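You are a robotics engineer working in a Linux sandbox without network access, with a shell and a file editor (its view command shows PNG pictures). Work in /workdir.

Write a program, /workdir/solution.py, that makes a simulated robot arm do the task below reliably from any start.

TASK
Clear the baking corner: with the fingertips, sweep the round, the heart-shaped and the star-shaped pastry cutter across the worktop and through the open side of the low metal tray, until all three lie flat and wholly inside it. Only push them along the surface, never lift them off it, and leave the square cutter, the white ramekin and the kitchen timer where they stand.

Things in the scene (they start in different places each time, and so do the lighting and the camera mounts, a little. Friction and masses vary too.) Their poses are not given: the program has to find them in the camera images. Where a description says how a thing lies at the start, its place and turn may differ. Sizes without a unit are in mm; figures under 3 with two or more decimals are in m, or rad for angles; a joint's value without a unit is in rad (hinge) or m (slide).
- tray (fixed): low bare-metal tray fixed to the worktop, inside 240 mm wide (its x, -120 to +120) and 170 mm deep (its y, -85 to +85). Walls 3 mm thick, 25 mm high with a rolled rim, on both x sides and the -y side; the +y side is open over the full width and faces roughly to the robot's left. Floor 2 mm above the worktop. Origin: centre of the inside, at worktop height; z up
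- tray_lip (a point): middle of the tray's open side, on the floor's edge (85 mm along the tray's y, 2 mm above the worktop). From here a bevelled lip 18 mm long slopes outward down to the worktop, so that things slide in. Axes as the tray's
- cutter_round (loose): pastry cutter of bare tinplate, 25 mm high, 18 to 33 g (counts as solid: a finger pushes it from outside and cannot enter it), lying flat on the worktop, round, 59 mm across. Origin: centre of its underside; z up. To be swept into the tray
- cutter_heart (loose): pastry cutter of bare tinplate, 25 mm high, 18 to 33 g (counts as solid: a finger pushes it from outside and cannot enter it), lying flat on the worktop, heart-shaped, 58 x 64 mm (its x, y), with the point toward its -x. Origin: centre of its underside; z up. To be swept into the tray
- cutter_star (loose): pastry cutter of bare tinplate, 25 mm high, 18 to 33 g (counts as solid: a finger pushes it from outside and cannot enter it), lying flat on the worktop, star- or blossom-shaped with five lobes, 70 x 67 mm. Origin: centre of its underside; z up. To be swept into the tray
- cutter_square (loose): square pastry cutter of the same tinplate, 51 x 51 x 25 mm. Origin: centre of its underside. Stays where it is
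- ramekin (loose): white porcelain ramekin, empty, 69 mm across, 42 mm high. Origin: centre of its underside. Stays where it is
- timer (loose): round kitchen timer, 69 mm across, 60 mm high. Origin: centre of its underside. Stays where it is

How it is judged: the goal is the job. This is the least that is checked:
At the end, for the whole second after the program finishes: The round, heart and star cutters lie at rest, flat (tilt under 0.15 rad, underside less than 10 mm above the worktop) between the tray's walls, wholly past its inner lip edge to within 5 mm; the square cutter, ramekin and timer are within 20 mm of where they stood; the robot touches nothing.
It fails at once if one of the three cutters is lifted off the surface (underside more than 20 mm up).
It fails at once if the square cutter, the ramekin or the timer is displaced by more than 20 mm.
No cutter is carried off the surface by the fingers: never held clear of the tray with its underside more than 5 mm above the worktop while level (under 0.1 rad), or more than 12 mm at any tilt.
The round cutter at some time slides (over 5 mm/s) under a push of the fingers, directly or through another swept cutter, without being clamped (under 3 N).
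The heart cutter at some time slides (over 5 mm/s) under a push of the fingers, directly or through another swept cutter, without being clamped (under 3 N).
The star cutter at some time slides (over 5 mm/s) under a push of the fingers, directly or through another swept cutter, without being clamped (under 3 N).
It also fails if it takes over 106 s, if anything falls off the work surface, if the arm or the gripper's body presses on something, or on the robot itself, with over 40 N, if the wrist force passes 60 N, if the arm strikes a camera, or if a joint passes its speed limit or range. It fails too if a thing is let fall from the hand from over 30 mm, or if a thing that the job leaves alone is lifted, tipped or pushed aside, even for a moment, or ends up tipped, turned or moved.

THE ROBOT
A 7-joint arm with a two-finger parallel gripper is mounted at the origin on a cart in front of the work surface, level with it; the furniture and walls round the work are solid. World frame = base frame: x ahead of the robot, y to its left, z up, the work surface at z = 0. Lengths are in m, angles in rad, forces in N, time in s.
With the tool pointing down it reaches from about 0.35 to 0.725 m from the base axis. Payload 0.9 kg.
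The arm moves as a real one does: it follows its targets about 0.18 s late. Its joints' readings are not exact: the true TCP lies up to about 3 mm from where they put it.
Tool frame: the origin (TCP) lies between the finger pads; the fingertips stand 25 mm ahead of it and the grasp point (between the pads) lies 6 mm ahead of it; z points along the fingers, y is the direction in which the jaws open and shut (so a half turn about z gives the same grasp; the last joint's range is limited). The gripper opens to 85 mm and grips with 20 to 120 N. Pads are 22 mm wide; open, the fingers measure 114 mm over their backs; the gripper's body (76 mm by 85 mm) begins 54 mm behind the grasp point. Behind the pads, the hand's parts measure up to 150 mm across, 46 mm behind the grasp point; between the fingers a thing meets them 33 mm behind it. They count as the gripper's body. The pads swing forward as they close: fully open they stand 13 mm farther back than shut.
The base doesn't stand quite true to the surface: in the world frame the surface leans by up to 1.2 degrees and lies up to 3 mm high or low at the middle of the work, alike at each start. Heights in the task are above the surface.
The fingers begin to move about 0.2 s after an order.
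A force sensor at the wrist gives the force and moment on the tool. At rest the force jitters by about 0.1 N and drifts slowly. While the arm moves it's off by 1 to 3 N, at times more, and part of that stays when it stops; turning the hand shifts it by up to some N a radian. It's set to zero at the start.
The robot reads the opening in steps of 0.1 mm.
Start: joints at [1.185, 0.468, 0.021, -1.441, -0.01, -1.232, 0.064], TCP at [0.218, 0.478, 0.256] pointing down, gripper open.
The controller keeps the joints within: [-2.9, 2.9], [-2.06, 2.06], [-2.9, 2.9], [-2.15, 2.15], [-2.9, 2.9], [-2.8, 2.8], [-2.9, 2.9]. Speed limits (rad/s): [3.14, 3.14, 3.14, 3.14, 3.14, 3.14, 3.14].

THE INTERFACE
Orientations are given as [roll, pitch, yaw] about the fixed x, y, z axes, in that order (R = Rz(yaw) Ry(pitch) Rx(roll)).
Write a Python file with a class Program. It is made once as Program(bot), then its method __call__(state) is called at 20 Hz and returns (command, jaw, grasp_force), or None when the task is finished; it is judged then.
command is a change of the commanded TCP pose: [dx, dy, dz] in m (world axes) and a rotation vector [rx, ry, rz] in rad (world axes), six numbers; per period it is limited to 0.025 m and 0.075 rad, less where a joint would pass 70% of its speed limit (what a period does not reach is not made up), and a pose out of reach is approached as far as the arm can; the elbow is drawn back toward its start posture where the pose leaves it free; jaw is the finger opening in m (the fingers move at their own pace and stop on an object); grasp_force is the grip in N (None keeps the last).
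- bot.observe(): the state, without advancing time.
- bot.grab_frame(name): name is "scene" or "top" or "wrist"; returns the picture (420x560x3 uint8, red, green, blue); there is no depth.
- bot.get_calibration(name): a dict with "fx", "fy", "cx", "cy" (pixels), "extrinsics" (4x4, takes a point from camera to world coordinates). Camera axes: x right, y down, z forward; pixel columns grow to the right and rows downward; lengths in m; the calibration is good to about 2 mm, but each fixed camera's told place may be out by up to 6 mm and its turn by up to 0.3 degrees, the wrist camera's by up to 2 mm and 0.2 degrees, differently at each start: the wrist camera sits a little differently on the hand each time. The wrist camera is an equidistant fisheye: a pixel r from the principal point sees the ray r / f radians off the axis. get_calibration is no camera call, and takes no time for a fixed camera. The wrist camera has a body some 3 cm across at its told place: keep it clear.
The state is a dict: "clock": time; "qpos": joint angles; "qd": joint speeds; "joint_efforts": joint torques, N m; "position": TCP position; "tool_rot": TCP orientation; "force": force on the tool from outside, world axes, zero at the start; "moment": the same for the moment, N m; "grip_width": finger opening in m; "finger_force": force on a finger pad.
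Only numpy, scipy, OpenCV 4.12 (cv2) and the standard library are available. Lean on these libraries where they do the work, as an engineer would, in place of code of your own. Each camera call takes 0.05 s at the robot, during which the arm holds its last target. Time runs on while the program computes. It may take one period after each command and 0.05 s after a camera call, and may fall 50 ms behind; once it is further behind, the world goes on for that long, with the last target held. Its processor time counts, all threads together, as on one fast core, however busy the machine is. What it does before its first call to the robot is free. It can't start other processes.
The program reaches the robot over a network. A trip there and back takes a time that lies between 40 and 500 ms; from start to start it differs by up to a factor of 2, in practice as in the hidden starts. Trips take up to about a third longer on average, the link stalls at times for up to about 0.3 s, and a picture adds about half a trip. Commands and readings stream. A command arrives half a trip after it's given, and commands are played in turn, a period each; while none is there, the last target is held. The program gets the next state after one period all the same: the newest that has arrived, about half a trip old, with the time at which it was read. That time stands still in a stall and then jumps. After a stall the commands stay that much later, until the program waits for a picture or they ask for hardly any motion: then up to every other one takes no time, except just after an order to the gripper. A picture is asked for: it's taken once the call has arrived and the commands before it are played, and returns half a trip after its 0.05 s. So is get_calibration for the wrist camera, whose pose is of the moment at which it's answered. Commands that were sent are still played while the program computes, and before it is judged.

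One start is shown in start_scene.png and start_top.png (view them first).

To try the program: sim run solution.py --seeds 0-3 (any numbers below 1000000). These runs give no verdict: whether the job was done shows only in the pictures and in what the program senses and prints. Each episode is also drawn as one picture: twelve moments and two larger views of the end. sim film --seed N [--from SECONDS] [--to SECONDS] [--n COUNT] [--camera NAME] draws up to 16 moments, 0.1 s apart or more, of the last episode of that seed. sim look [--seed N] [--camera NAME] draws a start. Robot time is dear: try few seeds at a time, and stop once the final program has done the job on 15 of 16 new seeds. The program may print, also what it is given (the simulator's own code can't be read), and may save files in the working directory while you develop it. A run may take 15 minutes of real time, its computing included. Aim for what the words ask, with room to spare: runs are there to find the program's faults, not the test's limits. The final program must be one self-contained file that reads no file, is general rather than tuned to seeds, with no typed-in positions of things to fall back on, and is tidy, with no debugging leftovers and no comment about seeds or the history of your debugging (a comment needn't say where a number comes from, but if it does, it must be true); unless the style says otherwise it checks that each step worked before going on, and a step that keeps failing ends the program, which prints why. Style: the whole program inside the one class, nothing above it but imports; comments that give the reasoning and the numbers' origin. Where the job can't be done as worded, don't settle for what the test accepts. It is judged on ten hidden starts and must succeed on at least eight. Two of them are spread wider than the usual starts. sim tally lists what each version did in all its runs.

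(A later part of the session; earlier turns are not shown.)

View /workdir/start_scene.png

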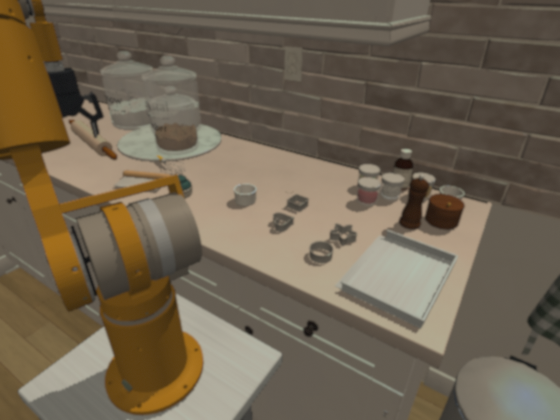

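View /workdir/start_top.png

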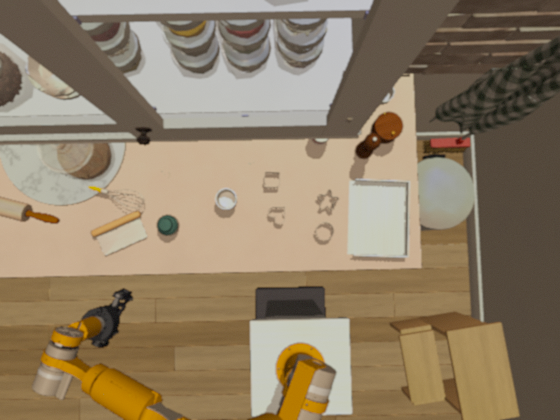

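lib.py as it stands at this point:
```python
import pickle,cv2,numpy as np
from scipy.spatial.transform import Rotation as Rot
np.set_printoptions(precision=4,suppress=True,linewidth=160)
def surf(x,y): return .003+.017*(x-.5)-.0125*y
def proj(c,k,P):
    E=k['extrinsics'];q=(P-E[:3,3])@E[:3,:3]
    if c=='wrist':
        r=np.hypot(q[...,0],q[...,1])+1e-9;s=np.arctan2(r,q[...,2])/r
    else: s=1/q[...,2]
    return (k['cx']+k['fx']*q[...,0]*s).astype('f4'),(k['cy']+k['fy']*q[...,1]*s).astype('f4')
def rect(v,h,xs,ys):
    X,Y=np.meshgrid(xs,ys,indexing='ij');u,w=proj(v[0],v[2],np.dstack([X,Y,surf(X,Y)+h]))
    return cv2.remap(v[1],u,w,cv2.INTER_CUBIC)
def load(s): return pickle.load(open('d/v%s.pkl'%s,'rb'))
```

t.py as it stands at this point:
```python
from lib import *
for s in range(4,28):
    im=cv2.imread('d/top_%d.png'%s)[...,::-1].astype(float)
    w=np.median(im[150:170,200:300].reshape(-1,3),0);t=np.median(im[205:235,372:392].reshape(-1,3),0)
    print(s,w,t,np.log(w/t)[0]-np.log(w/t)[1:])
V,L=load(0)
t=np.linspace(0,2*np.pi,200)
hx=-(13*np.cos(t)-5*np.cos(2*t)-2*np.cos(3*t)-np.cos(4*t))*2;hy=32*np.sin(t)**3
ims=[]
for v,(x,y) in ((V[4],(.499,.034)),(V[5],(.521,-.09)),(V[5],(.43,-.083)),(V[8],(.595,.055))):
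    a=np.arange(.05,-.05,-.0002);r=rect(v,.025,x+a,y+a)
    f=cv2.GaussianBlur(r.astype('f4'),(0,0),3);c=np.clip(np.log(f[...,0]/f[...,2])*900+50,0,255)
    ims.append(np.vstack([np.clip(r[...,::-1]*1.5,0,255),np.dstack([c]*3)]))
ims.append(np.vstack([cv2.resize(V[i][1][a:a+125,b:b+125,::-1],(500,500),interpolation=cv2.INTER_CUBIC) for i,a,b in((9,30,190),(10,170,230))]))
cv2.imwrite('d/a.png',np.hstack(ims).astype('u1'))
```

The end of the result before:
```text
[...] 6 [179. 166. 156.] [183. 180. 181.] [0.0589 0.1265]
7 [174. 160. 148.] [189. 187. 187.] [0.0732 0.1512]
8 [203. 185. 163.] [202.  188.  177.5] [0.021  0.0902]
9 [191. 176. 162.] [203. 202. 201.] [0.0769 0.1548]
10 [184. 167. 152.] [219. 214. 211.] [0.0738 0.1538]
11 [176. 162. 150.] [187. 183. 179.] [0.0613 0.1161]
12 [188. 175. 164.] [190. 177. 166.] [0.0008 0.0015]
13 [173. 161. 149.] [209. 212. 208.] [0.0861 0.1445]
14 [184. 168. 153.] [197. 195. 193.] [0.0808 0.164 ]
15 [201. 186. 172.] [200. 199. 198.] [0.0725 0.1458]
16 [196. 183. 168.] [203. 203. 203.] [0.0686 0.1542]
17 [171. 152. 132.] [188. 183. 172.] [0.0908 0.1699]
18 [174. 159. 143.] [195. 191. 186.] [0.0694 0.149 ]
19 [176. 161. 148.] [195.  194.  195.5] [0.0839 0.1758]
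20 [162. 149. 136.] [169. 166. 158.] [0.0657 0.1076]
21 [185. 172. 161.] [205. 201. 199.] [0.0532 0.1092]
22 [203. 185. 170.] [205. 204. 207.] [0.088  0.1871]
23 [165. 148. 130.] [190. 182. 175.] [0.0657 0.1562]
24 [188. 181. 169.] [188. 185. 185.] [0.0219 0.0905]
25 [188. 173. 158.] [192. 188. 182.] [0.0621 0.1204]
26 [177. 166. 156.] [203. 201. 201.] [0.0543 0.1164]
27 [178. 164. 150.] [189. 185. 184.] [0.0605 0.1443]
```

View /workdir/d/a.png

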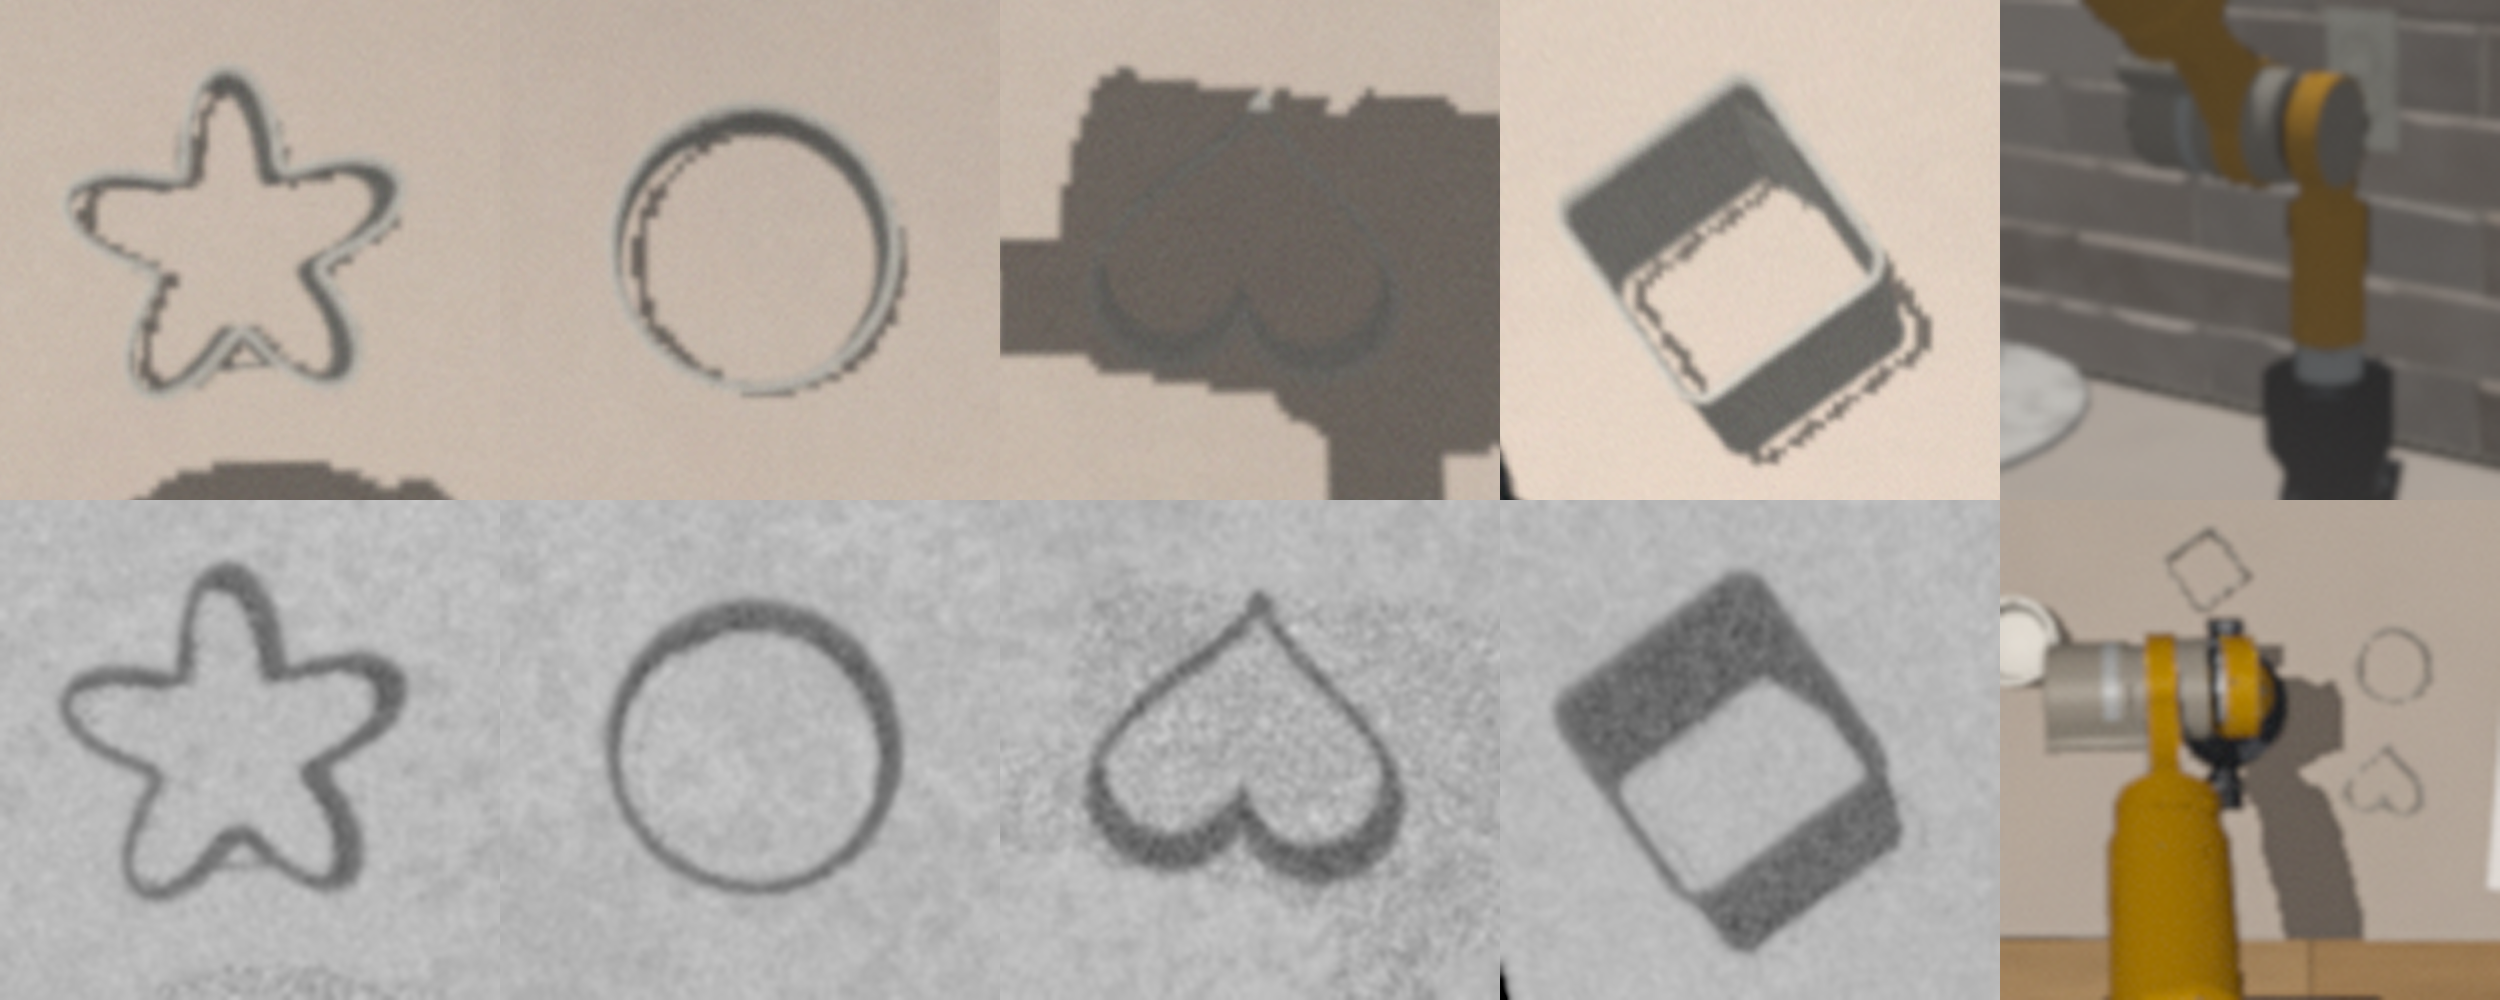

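```bash
cd /workdir; cat > t.py <<'E'
from lib import *
V,L=load(0)
for z in np.arange(.42,.52,.01): print(round(z,2),[float(a.round(1)) for a in proj('scene',V[9][2],np.array([.47,.05,z]))])
k=V[10][2];E=k['extrinsics']
for u,v in((230+322/4,170+140/4),(230+45/4,170+145/4),(230+45/4,170+248/4),(230+200/4,170+133/4)):
    d=E[:3,:3]@[(u-k['cx'])/k['fx'],(v-k['cy'])/k['fy'],1];print(E[:3,3]+d*(.45-E[2,3])/d[2])
E
python3 t.py
cat > solution.py <<'E'
import cv2
import numpy as np
from scipy.ndimage import map_coordinates
from scipy.optimize import minimize
from scipy.spatial.transform import Rotation


class Program:
    """Sweeps three pastry cutters into the tray, one straight push at a time.

    Seeing: the wrist camera photographs the worktop from a row of stations and the pictures are
    merged into a map. Metal is neutral and the worktop is warm, so the ratio of blue to red shows
    the things and not their shadows. The cutters' outlines are matched against that map.
    Pushing: the jaws stand part open, so the two fingertips cradle a cutter from behind and it
    cannot slip off sideways. The jaws never close on anything.
    Checking: after every push the cutter is found again and the rest is planned anew.
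    """

    class Failure(Exception):
        """A step that did not work and cannot be tried again."""

    # Things, from the task's sizes. RADIUS is that of the circle round each cutter.
    TARGETS = ("round", "heart", "star")
    RADIUS = {"round": 0.030, "heart": 0.036, "star": 0.037, "square": 0.036}
    HEIGHT = 0.025                    # cutters and tray walls alike
    TRAY_X, TRAY_Y = 0.120, 0.085     # half the tray's inside
    RIM = 0.005                       # wall and rolled rim, outward from the inside
    LIP = 0.018

    # The worktop's height at x = 0.5, y = 0 and its slopes along x and y. The base stands alike at
    # each start; the plane was measured by touching down with the fingertips at five places.
    SURFACE = (0.004, 0.0177, -0.0134)

    # Hand.
    JAW = 0.034          # well under the narrowest cutter (58 mm), wide enough to take a star's lobe
    TIP = 0.024          # fingertips ahead of the TCP at this opening
    PAD = 0.011          # half a pad's width, along the push
    LEAD = 0.035         # cradled cutter's centre ahead of the TCP, give or take 12 mm with its turn
    RUN_UP = 0.014       # gap left behind a cutter for the fingers to come down in
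    PUSH_HEIGHT = 0.009  # fingertips over the worktop: 2 mm tray floor, 3 mm arm error, 4 mm spare
    CLEAR_HEIGHT = 0.065  # fingertips over the timer, the tallest loose thing
    REACH = (0.35, 0.59)  # x of the hand: inner reach, and short of the wall cupboard's edge at 0.62
    PUSH_SPEED = 0.07
    TRAVEL_SPEED = 0.25
    TURN_SPEED = 0.9
    BLOCKED = 8.0        # N: sliding a cutter takes under 1 N, the moving sensor errs by about 3 N

    # Looking. From this height a picture covers some 0.25 m along y and the whole work along x.
    LOOK_X, LOOK_Z, LOOK_YAW = 0.47, 0.24, -np.pi / 2
    STATIONS = (0.30, 0.18, 0.06, -0.06, -0.19)  # y of the TCP; the camera is 0.07 further toward -y
    FINGER_ROW = 232     # the hand fills the picture below this row
    CELL = 0.0015
    MAP_X, MAP_Y = (0.29, 0.70), (-0.44, 0.42)
    MATCH = 0.35         # least correlation of an outline with the map

    TIME_LIMIT = 106.0
    PUSH_TIME = 16.0     # a long push and the look after it, on a slow link
    MAX_PUSHES = 4       # of any one cutter

    def __init__(self, bot):
        self.bot = bot
        self.grid = np.stack(np.meshgrid(np.arange(*self.MAP_X, self.CELL),
                                         np.arange(*self.MAP_Y, self.CELL), indexing="ij"), -1)
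        self.templates = {name: self.make_templates(name) for name in self.RADIUS}
        self.state = bot.observe()
        self.target = np.array(self.state["position"], float)
        self.target_rot = Rotation.from_euler("xyz", self.state["tool_rot"])
        self.lens = bot.get_calibration("wrist")
        self.mount = np.linalg.inv(self.tool_pose()) @ self.lens["extrinsics"]
        self.steps = self.job()

    def __call__(self, state):
        self.state = state
        try:
            return next(self.steps), self.JAW, 20.0
        except StopIteration:
            return None

    # ------------------------------------------------------------------ the job

    def job(self):
        """Yields one command per period. Every way out leaves the hand clear of all things."""
        try:
            yield from self.survey()
            pushes = dict.fromkeys(self.TARGETS, 0)
            while todo := [name for name in self.TARGETS if not self.inside(name)]:
                if self.state["clock"] > self.TIME_LIMIT - self.PUSH_TIME:
                    raise self.Failure(f"no time left for {todo}")
                name, goal = self.plan(todo)
                pushes[name] += 1
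                if pushes[name] > self.MAX_PUSHES:
                    raise self.Failure(f"the {name} cutter is not in after {self.MAX_PUSHES} pushes")
                yield from self.push(name, goal)
                yield from self.check(name, goal)
            print("Done: the round, heart and star cutters are in the tray.")
        except self.Failure as failure:
            print(f"Stopped: {failure}.")

    def survey(self):
        """Finds the tray, the four cutters and whatever else stands on the worktop."""
        views = yield from self.look(self.STATIONS)
        self.find_tray(views)
        self.cutters = self.find_cutters(views, list(self.RADIUS))
        missing = [name for name in self.RADIUS if name not in self.cutters]
        if missing:
            raise self.Failure(f"cannot find the cutters {missing}")
        self.find_obstacles(views)

    def check(self, name, goal):
        views = yield from self.look(self.STATIONS[-2:])
        self.cutters[name] = goal

    def inside(self, name):
        """Whether the whole cutter is between the walls and 8 mm or more past the lip."""
        x, y = self.cutters[name]
        return abs(x) < self.TRAY_X and -self.TRAY_Y < y < self.TRAY_Y - self.RADIUS[name] - 0.008

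    # ------------------------------------------------------------------ frames

    def surface(self, xy):
        level, slope_x, slope_y = self.SURFACE
        return level + slope_x * (xy[..., 0] - 0.5) + slope_y * xy[..., 1]

    def above(self, xy, height):
        """World points at a height over the worktop."""
        return np.concatenate([xy, (self.surface(xy) + height)[..., None]], -1)

    def tool_pose(self):
        pose = np.eye(4)
        pose[:3, :3] = Rotation.from_euler("xyz", self.state["tool_rot"]).as_matrix()
        pose[:3, 3] = self.state["position"]
        return pose

    @staticmethod
    def turn(points, angle):
        c, s = np.cos(angle), np.sin(angle)
        return points @ np.array([[c, s], [-s, c]])

    def to_world(self, points):
        return self.turn(points, self.tray[2]) + self.tray[:2]

    def to_tray(self, points):
        return self.turn(points - self.tray[:2], -self.tray[2])

    def project(self, camera, points):
        """Columns and rows of world points in the equidistant fisheye."""
        p = (points - camera[:3, 3]) @ camera[:3, :3]
        off_axis = np.hypot(p[..., 0], p[..., 1]) + 1e-9
        scale = np.arctan2(off_axis, p[..., 2]) / off_axis
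        return ((self.lens["cx"] + self.lens["fx"] * p[..., 0] * scale).astype(np.float32),
                (self.lens["cy"] + self.lens["fy"] * p[..., 1] * scale).astype(np.float32))

    # ------------------------------------------------------------------ moving

    def move(self, position, yaw, speed, guarded=False):
        """A straight move with soft ends, tool down. Returns False if a guarded move met a force."""
        rotation = Rotation.from_euler("xyz", [np.pi, 0, yaw])
        change = np.r_[position - self.target, (rotation * self.target_rot.inv()).as_rotvec()]
        seconds = max(np.linalg.norm(change[:3]) / speed, np.linalg.norm(change[3:]) / self.TURN_SPEED)
        shares = np.convolve(np.ones(int(seconds * 20) + 1), np.hanning(9)[1:-1])
        force = np.array(self.state["force"])
        for share in shares / shares.sum():
            if guarded and np.linalg.norm(self.state["force"] - force) > self.BLOCKED:
                return False
            self.target = self.target + share * change[:3]
            self.target_rot = Rotation.from_rotvec(share * change[3:]) * self.target_rot
            yield share * change
        return True

    @staticmethod
    def hold(periods):
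        """Lets the arm, which follows 0.18 s late, catch up with its target."""
        for _ in range(periods):
            yield np.zeros(6)

    def push(self, name, goal):
        """Comes down behind a cutter, slides it straight to the goal, backs off and rises."""
        start, end = self.to_world(self.cutters[name]), self.to_world(goal)
        ahead = (end - start) / np.linalg.norm(end - start)
        # Of the two yaws that put the jaws across the push, the one within the last joint's range.
        yaw = (np.arctan2(ahead[1], ahead[0]) + 0.75 * np.pi) % np.pi - 0.75 * np.pi
        landing = start - ahead * (self.RADIUS[name] + self.RUN_UP + self.PAD)
        low, high = self.TIP + self.PUSH_HEIGHT, self.TIP + self.CLEAR_HEIGHT

        yield from self.move(self.above(landing, high), yaw, self.TRAVEL_SPEED)
        yield from self.hold(4)
        free = yield from self.move(self.above(landing, low), yaw, self.PUSH_SPEED, guarded=True)
        if free:
            yield from self.hold(3)
            free = yield from self.move(self.above(end - ahead * self.LEAD, low), yaw,
                                        self.PUSH_SPEED, guarded=True)
            yield from self.hold(3)
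            # Backing out of the cradle first keeps the rising fingers from dragging the cutter up.
            back = min(0.025, np.linalg.norm(self.target[:2] - landing))
            yield from self.move(self.above(self.target[:2] - ahead * back, low), yaw, self.PUSH_SPEED)
            yield from self.hold(2)
        if not free:
            print(f"The fingers met resistance at the {name} cutter; looking again.")
        yield from self.move(self.above(self.target[:2], high), yaw, self.TRAVEL_SPEED)

    def look(self, stations):
        """Takes a picture at each station, nearer end first. Returns (picture, camera pose) pairs."""
        views = []
        if abs(stations[-1] - self.target[1]) < abs(stations[0] - self.target[1]):
            stations = stations[::-1]
        for y in stations:
            yield from self.move(np.array([self.LOOK_X, y, self.LOOK_Z]), self.LOOK_YAW, self.TRAVEL_SPEED)
            # The joint readings give the camera's pose only if the arm has come to rest on its target.
            for _ in range(3):
                yield from self.hold(8)
                picture = self.bot.grab_frame("wrist")
                self.state = self.bot.observe()
                if np.linalg.norm(self.state["position"] - self.target) < 0.004:
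                    break
            else:
                raise self.Failure("the arm does not reach its viewpoint")
            views.append((picture, self.tool_pose() @ self.mount))
        return views

    # ------------------------------------------------------------------ seeing

    @staticmethod
    def greyness(picture):
        """Log of blue over red, which shade leaves as it is: higher on metal and porcelain."""
        colour = cv2.GaussianBlur(picture.astype(np.float32), (0, 0), 1.0) + 1
        return np.log(colour[..., 2] / colour[..., 0])

    def merge(self, views, cue, height):
        """Map of a cue on the plane at a height over the worktop; NaN where no picture shows it."""
        points = self.above(self.grid, height)
        total = weights = 0
        for picture, camera in views:
            col, row = self.project(camera, points)
            border = np.minimum(np.minimum(col, picture.shape[1] - 1 - col),
                                np.minimum(row, self.FINGER_ROW - row))
            # A view from straight above smears upright walls least, so it counts most.
            slant = ((self.grid - camera[:2, 3]) ** 2).sum(-1) / 0.15 ** 2
            weight = np.clip(border / 20, 0, 1) / (1 + slant) ** 2
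            total = total + weight * cv2.remap(cue(picture), col, row, cv2.INTER_LINEAR)
            weights = weights + weight
        return (total / np.where(weights > 0, weights, np.nan)).astype(np.float32)

    def grey_map(self, views):
        """Greyness at the cutters' mid height, with the worktop at 0 and the tray's metal at 1."""
        grey = self.merge(views, self.greyness, self.HEIGHT / 2)
        return np.clip(np.nan_to_num((grey - self.worktop_grey) / self.contrast), -0.5, 1.5)

    def tray_mask(self, margin):
        """Map cells on the tray with its lip, grown by a margin."""
        x, y = np.moveaxis(self.to_tray(self.grid), -1, 0)
        return (abs(x) < self.TRAY_X + self.RIM + margin) & (y < self.TRAY_Y + self.LIP + margin)

    def find_tray(self, views):
        """Sets the tray's pose (x, y, yaw) and the greyness of worktop and metal in this light."""
        grey = self.merge(views, self.greyness, self.HEIGHT / 2)
        self.worktop_grey = np.nanmedian(grey)
        grey = np.clip(np.nan_to_num(grey - self.worktop_grey), 0, 0.25)

        # Roughly: a grey slab with worktop before its lip, on a coarse map with room at its edges.
        shrink, half = 3, 40
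        coarse = np.pad(cv2.blur(grey, (shrink, shrink))[::shrink, ::shrink], half)
        span = np.arange(-half, half + 1) * shrink * self.CELL
        window = np.stack(np.meshgrid(span, span, indexing="ij"), -1)
        side, mouth = self.TRAY_X + self.RIM, self.TRAY_Y + self.LIP
        best = -np.inf
        for yaw in np.radians(np.arange(-36, 37, 3)):
            x, y = np.moveaxis(self.turn(window, -yaw), -1, 0)
            beyond = np.maximum(abs(x) - side, y - mouth)
            band = np.where(y > -self.TRAY_Y, (abs(beyond) < 0.02) * -np.sign(beyond), 0)
            scores = cv2.matchTemplate(coarse, band.astype(np.float32), cv2.TM_CCORR)
            _, score, _, (j, i) = cv2.minMaxLoc(scores)
            if score > best:
                best, rough = score, np.r_[self.grid[i * shrink, j * shrink], yaw]

        # Finely: the two side rims and the lip's foot, each at its own height, in the nearest view.
        # The back rim is left out, since it may show against the grey beyond the worktop's end.
        picture, camera = min(views, key=lambda view: np.linalg.norm(view[1][:2, 3] - rough[:2]))
        image = cv2.GaussianBlur(self.greyness(picture), (0, 0), 1.5)
        along = np.linspace(-0.85, 0.85, 40)
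        edges = np.array([np.c_[0 * along - side, along * self.TRAY_Y],
                          np.c_[0 * along + side, along * self.TRAY_Y],
                          np.c_[along * self.TRAY_X, 0 * along + mouth]])
        outward = 0.003 * np.array([[-1, 0], [1, 0], [0, 1]])[:, None]
        heights = np.array([self.HEIGHT, self.HEIGHT, 0])[:, None]

        def sample(pose, points):
            col, row = self.project(camera, self.above(self.turn(points, pose[2]) + pose[:2], heights))
            return map_coordinates(image, [row, col], order=1, mode="nearest")

        def steps(pose):
            return np.minimum(sample(pose, edges - outward) - sample(pose, edges + outward), 0.25)

        simplex = rough + np.vstack([np.zeros(3), np.diag([0.005, 0.005, 0.03])])
        self.tray = minimize(lambda pose: -steps(pose).mean(), rough, method="Nelder-Mead",
                             options={"initial_simplex": simplex}).x
        self.contrast = np.median(grey[self.tray_mask(-0.02) & (self.to_tray(self.grid)[..., 1] > -0.06)])
        if self.contrast < 0.03 or np.sort(np.median(steps(self.tray), 1))[1] < 0.4 * self.contrast:
            raise self.Failure("cannot find the tray")

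    def make_templates(self, name):
        """Soft drawings of a cutter's outline at each of its distinct turns."""
        t = np.linspace(0, 2 * np.pi, 240, endpoint=False)
        circle = np.c_[np.cos(t), np.sin(t)]
        if name == "round":
            outline, turns = 0.0285 * circle, [0]
        elif name == "star":
            outline, turns = (0.0255 + 0.0095 * np.cos(5 * t))[:, None] * circle, range(0, 72, 6)
        elif name == "square":
            outline, turns = 0.0245 * circle / np.linalg.norm(circle, 12, 1)[:, None], range(0, 90, 6)
        else:  # the classic heart curve, 29 by 32 units, centred on its bounding box
            x = 13 * np.cos(t) - 5 * np.cos(2 * t) - 2 * np.cos(3 * t) - np.cos(4 * t) + 2.5
            outline, turns = 0.00193 * np.c_[x, 16 * np.sin(t) ** 3], range(0, 360, 8)
        half = round(0.042 / self.CELL)
        templates = []
        for degrees in turns:
            cells = self.turn(outline, np.radians(degrees))[:, ::-1] / self.CELL + half
            drawing = np.zeros((2 * half + 1,) * 2, np.uint8)
            cv2.polylines(drawing, [np.int32(np.round(cells * 16))], True, 255, 1, cv2.LINE_AA, 4)
            templates.append(cv2.GaussianBlur(drawing.astype(np.float32), (0, 0), 0.002 / self.CELL))
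        return templates

    def match(self, image, name):
        """For each map cell, how well the cutter's outline fits there at its best turn."""
        padded = np.pad(image, len(self.templates[name][0]) // 2)
        return np.max([cv2.matchTemplate(padded, template, cv2.TM_CCOEFF_NORMED)
                       for template in self.templates[name]], 0)

    def find_cutters(self, views, names):
        """Places of the named cutters in the tray's frame. The surest match claims its place first."""
        image = self.grey_map(views)
        image[self.tray_mask(0.003)] = 0
        scores = {name: self.match(image, name) for name in names}
        found = {}
        while scores:
            name = max(scores, key=lambda key: scores[key].max())
            score = scores.pop(name)
            if score.max() < self.MATCH:
                break
            place = self.grid[np.unravel_index(score.argmax(), score.shape)]
            found[name] = self.to_tray(place)
            for other in scores.values():
                other[np.linalg.norm(self.grid - place, axis=-1) < 0.045] = 0
        return found

    def find_obstacles(self, views):
        """Points round all else that stands on the worktop: the ramekin, the timer, any jars."""
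        solid = (self.grey_map(views) > 0.5) & ~self.tray_mask(0.012) & (self.grid[..., 0] > 0.33)
        for name, place in self.cutters.items():
            solid &= np.linalg.norm(self.grid - self.to_world(place), axis=-1) > self.RADIUS[name] + 0.008
        solid = cv2.morphologyEx(solid.astype(np.uint8), cv2.MORPH_OPEN, np.ones((7, 7), np.uint8))
        contours, _ = cv2.findContours(solid, cv2.RETR_EXTERNAL, cv2.CHAIN_APPROX_NONE)
        cells = np.vstack([np.empty((0, 2), int)] + [contour[::8, 0] for contour in contours])
        self.obstacles = self.to_tray(self.grid[cells[:, 1], cells[:, 0]])

    # ------------------------------------------------------------------ planning, in the tray's frame

    def push_costs(self, name, places, starts, ends):
        """Cost of each straight push of a cutter: more the closer it shaves, infinite if unsafe."""
        length = np.linalg.norm(ends - starts, axis=1)[:, None]
        ahead = (ends - starts) / np.maximum(length, 1e-9)
        radius = self.RADIUS[name]
        behind = radius + self.RUN_UP + self.PAD

        def gaps(points, sizes, reach):
            """Least gaps from discs to the cutter's track and to the fingers' (reach: their outer side)."""
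            offset = points - starts[:, None]
            along = offset[..., 0] * ahead[:, :1] + offset[..., 1] * ahead[:, 1:]
            across = abs(offset[..., 0] * ahead[:, 1:] - offset[..., 1] * ahead[:, :1])
            # The cutter moves away from whatever lies behind its middle.
            cutter = np.where(along > 0, np.hypot(np.maximum(along - length, 0), across) - radius, 1)
            past = np.maximum(-behind - self.PAD - along, along - (length - self.LEAD + self.PAD))
            hand = np.hypot(np.maximum(past, 0), np.maximum(across - reach, 0))
            return (cutter - sizes).min(1, initial=1), (hand - sizes).min(1, initial=1)

        def cost(gap, least, wanted):
            return np.where(gap < least, np.inf, 4 * (np.maximum(wanted - gap, 0) / wanted) ** 2)

        side = np.linspace(-1, 1, 18)
        walls = np.vstack([np.c_[0 * side + sign * (self.TRAY_X + self.RIM / 2), side * self.TRAY_Y]
                           for sign in (-1, 1)])
        others = [key for key in self.TARGETS if key != name]
        # The fingers' backs are 14.5 mm outside the pads; up at the timer's height the hand is wider.
        fingers, knuckles = self.JAW / 2 + 0.0145, 0.060
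        total = np.where(length[:, 0] < 0.015, np.inf, 0)
        for gap in gaps(walls, self.RIM / 2, fingers):
            total += cost(gap, 0.004, 0.022)
        for gap in gaps(places["square"][None], self.RADIUS["square"], fingers):
            total += 2 * cost(gap, 0.004, 0.030)
        for gap in gaps(self.obstacles, 0, knuckles):
            total += 2 * cost(gap, 0.004, 0.025)
        # Brushing another swept cutter does no harm, but coming down on it would.
        cutter, hand = gaps(np.array([places[key] for key in others]),
                            np.array([self.RADIUS[key] for key in others]), fingers)
        total += 0.3 * cost(cutter, -0.008, 0.012) + 0.5 * cost(hand, 0.003, 0.015)
        for point in (starts - ahead * behind, ends - ahead * self.LEAD):
            world = self.to_world(point)
            total[(np.linalg.norm(world, axis=1) < self.REACH[0]) | (world[:, 0] > self.REACH[1])] = np.inf
        return total

    def routes(self, name, places):
        """For each goal in the tray, the cheapest way there: (cost, goal, end of the first push)."""
        def lattice(xs, ys):
            return np.array([(x, y) for x in xs for y in ys])

        # The deepest goals leave 23 mm to the back wall, the shallowest 28 mm to the lip.
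        goals = lattice(np.linspace(-0.072, 0.072, 9), (-0.025, -0.002, 0.020))
        start = places[name]
        costs = self.push_costs(name, places, np.tile(start, (len(goals), 1)), goals)
        firsts = goals.copy()
        if costs.min() > 0.5:  # no comfortable straight way: try going round by a second push
            vias = start + lattice(np.linspace(-0.12, 0.12, 9), np.linspace(-0.12, 0.03, 6))
            vias = vias[(abs(vias[:, 0]) < self.TRAY_X) & (vias[:, 1] > self.TRAY_Y + self.LIP + 0.02)]
            first = 1.5 + self.push_costs(name, places, np.tile(start, (len(vias), 1)), vias)
            for via, cost in zip(vias[np.isfinite(first)], first[np.isfinite(first)]):
                cost = cost + self.push_costs(name, places, np.tile(via, (len(goals), 1)), goals)
                firsts[cost < costs] = via
                costs = np.minimum(cost, costs)
        costs += 5 * (goals[:, 1] - goals[:, 1].min())  # deeper is better
        return [route for route in zip(costs, goals, firsts) if np.isfinite(route[0])]

    def plan(self, todo):
        """Beam search over the order and the goals, so that each cutter leaves room for the next.

        Returns the first push: the cutter's name and where to push it.
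        """
        beam = [(0.0, self.cutters, todo, None)]
        for _ in todo:
            grown = [(so_far + cost, {**places, name: goal}, [key for key in left if key != name],
                      opening or (name, first))
                     for so_far, places, left, opening in beam
                     for name in left
                     for cost, goal, first in self.routes(name, places)]
            if not grown:
                break
            beam = sorted(grown, key=lambda node: node[0])[:25]
        if beam[0][3] is None:
            raise self.Failure(f"no safe push for {todo}")
        return beam[0][3]
E
cat > devtail.py <<'E'

import pickle, time
Base = Program
class Program(Base):
    def __init__(s, bot):
        s.rec = dict(looks=[], plans=[], log=[]); super().__init__(bot); s.rec['lens'] = s.lens
    def __call__(s, st):
        s.rec['log'].append((st['clock'], st['position'], st['force'], st['finger_force'], s.target.copy(), st['qpos']))
        r = super().__call__(st)
        if r is None: pickle.dump(s.rec, open('/workdir/d/last.pkl', 'wb'))
        return r
    def look(s, stations):
        v = yield from super().look(stations); s.rec['looks'].append(v); return v
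    def plan(s, todo):
        t = time.process_time(); r = super().plan(todo)
        print('t=%.1f' % s.state['clock'], {k: (v*1e3).round().tolist() for k, v in s.cutters.items()}, '->', r[0], (r[1]*1e3).round(), 'cpu %.2f' % (time.process_time()-t))
        s.rec['plans'].append((dict(s.cutters), r, len(s.rec['looks']))); return r
E
cat > go.sh <<'E'
cat solution.py devtail.py > dev.py
for s in "$@"; do rm -f d/last.pkl; sim run dev.py --seeds $s | grep -v '^1 run'; mv d/last.pkl d/r$s.pkl; done
E
cat > off.py <<'E'
from lib import *
import solution,time
class Bot:
    def __init__(s,lens): s.lens=lens
    def observe(s): return dict(position=np.zeros(3),tool_rot=np.zeros(3),clock=0)
    def get_calibration(s,n): return s.lens
def mk(lens): return solution.Program(Bot(lens))
def viz(p,views,found):
    g=p.grey_map(views);im=np.dstack([np.clip(g*150+60,0,255).astype('u1')]*3)
    px=lambda q:tuple(np.int32(np.round((p.to_world(np.array(q))-p.grid[0,0])/p.CELL))[::-1].tolist())
    cv2.polylines(im,[np.array([px(q) for q in((-.12,.085),(-.12,-.085),(.12,-.085),(.12,.085),(.12,.103),(-.12,.103))])],False,(0,0,255))
    for n,q in found.items(): cv2.circle(im,px(q),int(p.RADIUS[n]/p.CELL),dict(round=(0,255,0),heart=(0,0,255),star=(0,255,255),square=(255,0,0))[n])
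    for q in p.obstacles: cv2.circle(im,px(q),1,(255,0,255))
    return im[::-1,::-1]
if __name__=='__main__':
  ims=[]
  for s in (0,20,23,25):
    V,L=load(s);p=mk(V[2][2]);p.FINGER_ROW=245;views=[(v[1],v[2]['extrinsics']) for v in V[3:9]]
    t=time.process_time();p.find_tray(views);p.cutters=p.find_cutters(views,list(p.RADIUS));p.find_obstacles(views)
    print(p.tray,p.contrast,p.cutters,time.process_time()-t);t=time.process_time();print(p.plan(list(p.TARGETS)),time.process_time()-t)
    g=p.grey_map(views);g[p.tray_mask(.003)]=0;S={n:p.match(g,n) for n in p.RADIUS}
    for n,q in p.cutters.items():
        m=np.linalg.norm(p.grid-p.to_world(q),axis=-1)<.02;print('  ',n,{k:round(float(S[k][m].max()),2) for k in S})
    ims.append(viz(p,views,p.cutters))
  cv2.imwrite('d/a.png',cv2.resize(np.vstack([np.hstack(ims[:2]),np.hstack(ims[2:])]),None,fx=1.6,fy=1.6))
E
python3 off.py
```

View /workdir/d/a.png

```text
0.42 [269.3999938964844, 52.0]
0.43 [269.29998779296875, 46.79999923706055]
0.44 [269.20001220703125, 41.5]
0.45 [269.1000061035156, 36.0]
0.46 [269.0, 30.600000381469727]
0.47 [268.8999938964844, 25.0]
0.48 [268.70001220703125, 19.299999237060547]
0.49 [268.6000061035156, 13.600000381469727]
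0.5 [268.5, 7.800000190734863]
0.51 [268.3999938964844, 1.7999999523162842]
0.52 [268.29998779296875, -4.199999809265137]
[0.4939 0.0081 0.45  ]
[0.4906 0.1557 0.45  ]
[0.4357 0.1552 0.45  ]
[0.4974 0.0732 0.45  ]
[ 0.4549 -0.2816 -0.1124] 0.11916131 {'round': array([0.0744, 0.0241]), 'heart': array([-0.0804,  0.058 ]), 'star': array([ 0.2403, -0.0417]), 'square': array([0.0458, 0.1975])} 0.575646489
('round', array([ 0.072, -0.025])) 0.007861319000000089
   round {'round': 1.0, 'heart': 1.0, 'star': 1.0, 'square': 1.0}
   heart {'round': 0.59, 'heart': 1.0, 'star': 1.0, 'square': 1.0}
   star {'round': 0.83, 'heart': 1.0, 'star': 1.0, 'square': 1.0}
   square {'round': 0.92, 'heart': 0.56, 'star': 0.35, 'square': 0.68}
[ 0.4527 -0.2838 -0.0038] 0.121626735 {'heart': array([ 0.2442, -0.1073]), 'square': array([-0.0027,  0.4978]), 'round': array([0.0481, 0.1695]), 'star': array([-0.0508,  0.1451])} 0.6667050080000001
('round', array([ 0.036, -0.025])) 0.0687403390000001
   heart {'round': 0.09, 'heart': 1.0, 'star': 0.67, 'square': 1.0}
   square {'round': 0.63, 'heart': 0.65, 'star': 0.41, 'square': 0.91}
   round {'round': 0.88, 'heart': 0.58, 'star': 0.39, 'square': 0.7}
   star {'round': 0.38, 'heart': 0.43, 'star': 0.82, 'square': 0.44}
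[ 0.4909 -0.2919 -0.0862] 0.15778296 {'round': array([0.0109, 0.0148]), 'heart': array([-0.0816,  0.0053]), 'star': array([-0.0783,  0.0538]), 'square': array([-0.0354,  0.0108])} 0.6571551470000001
Traceback (most recent call last):
  File "/workdir/off.py", line 20, in <module>
    print(p.tray,p.contrast,p.cutters,time.process_time()-t);t=time.process_time();print(p.plan(list(p.TARGETS)),time.process_time()-t)
                                                                                         ~~~~~~^^^^^^^^^^^^^^^^^
  File "/workdir/solution.py", line 437, in plan
    raise self.Failure(f"no safe push for {todo}")
solution.Program.Failure: no safe push for ['round', 'heart', 'star']
```

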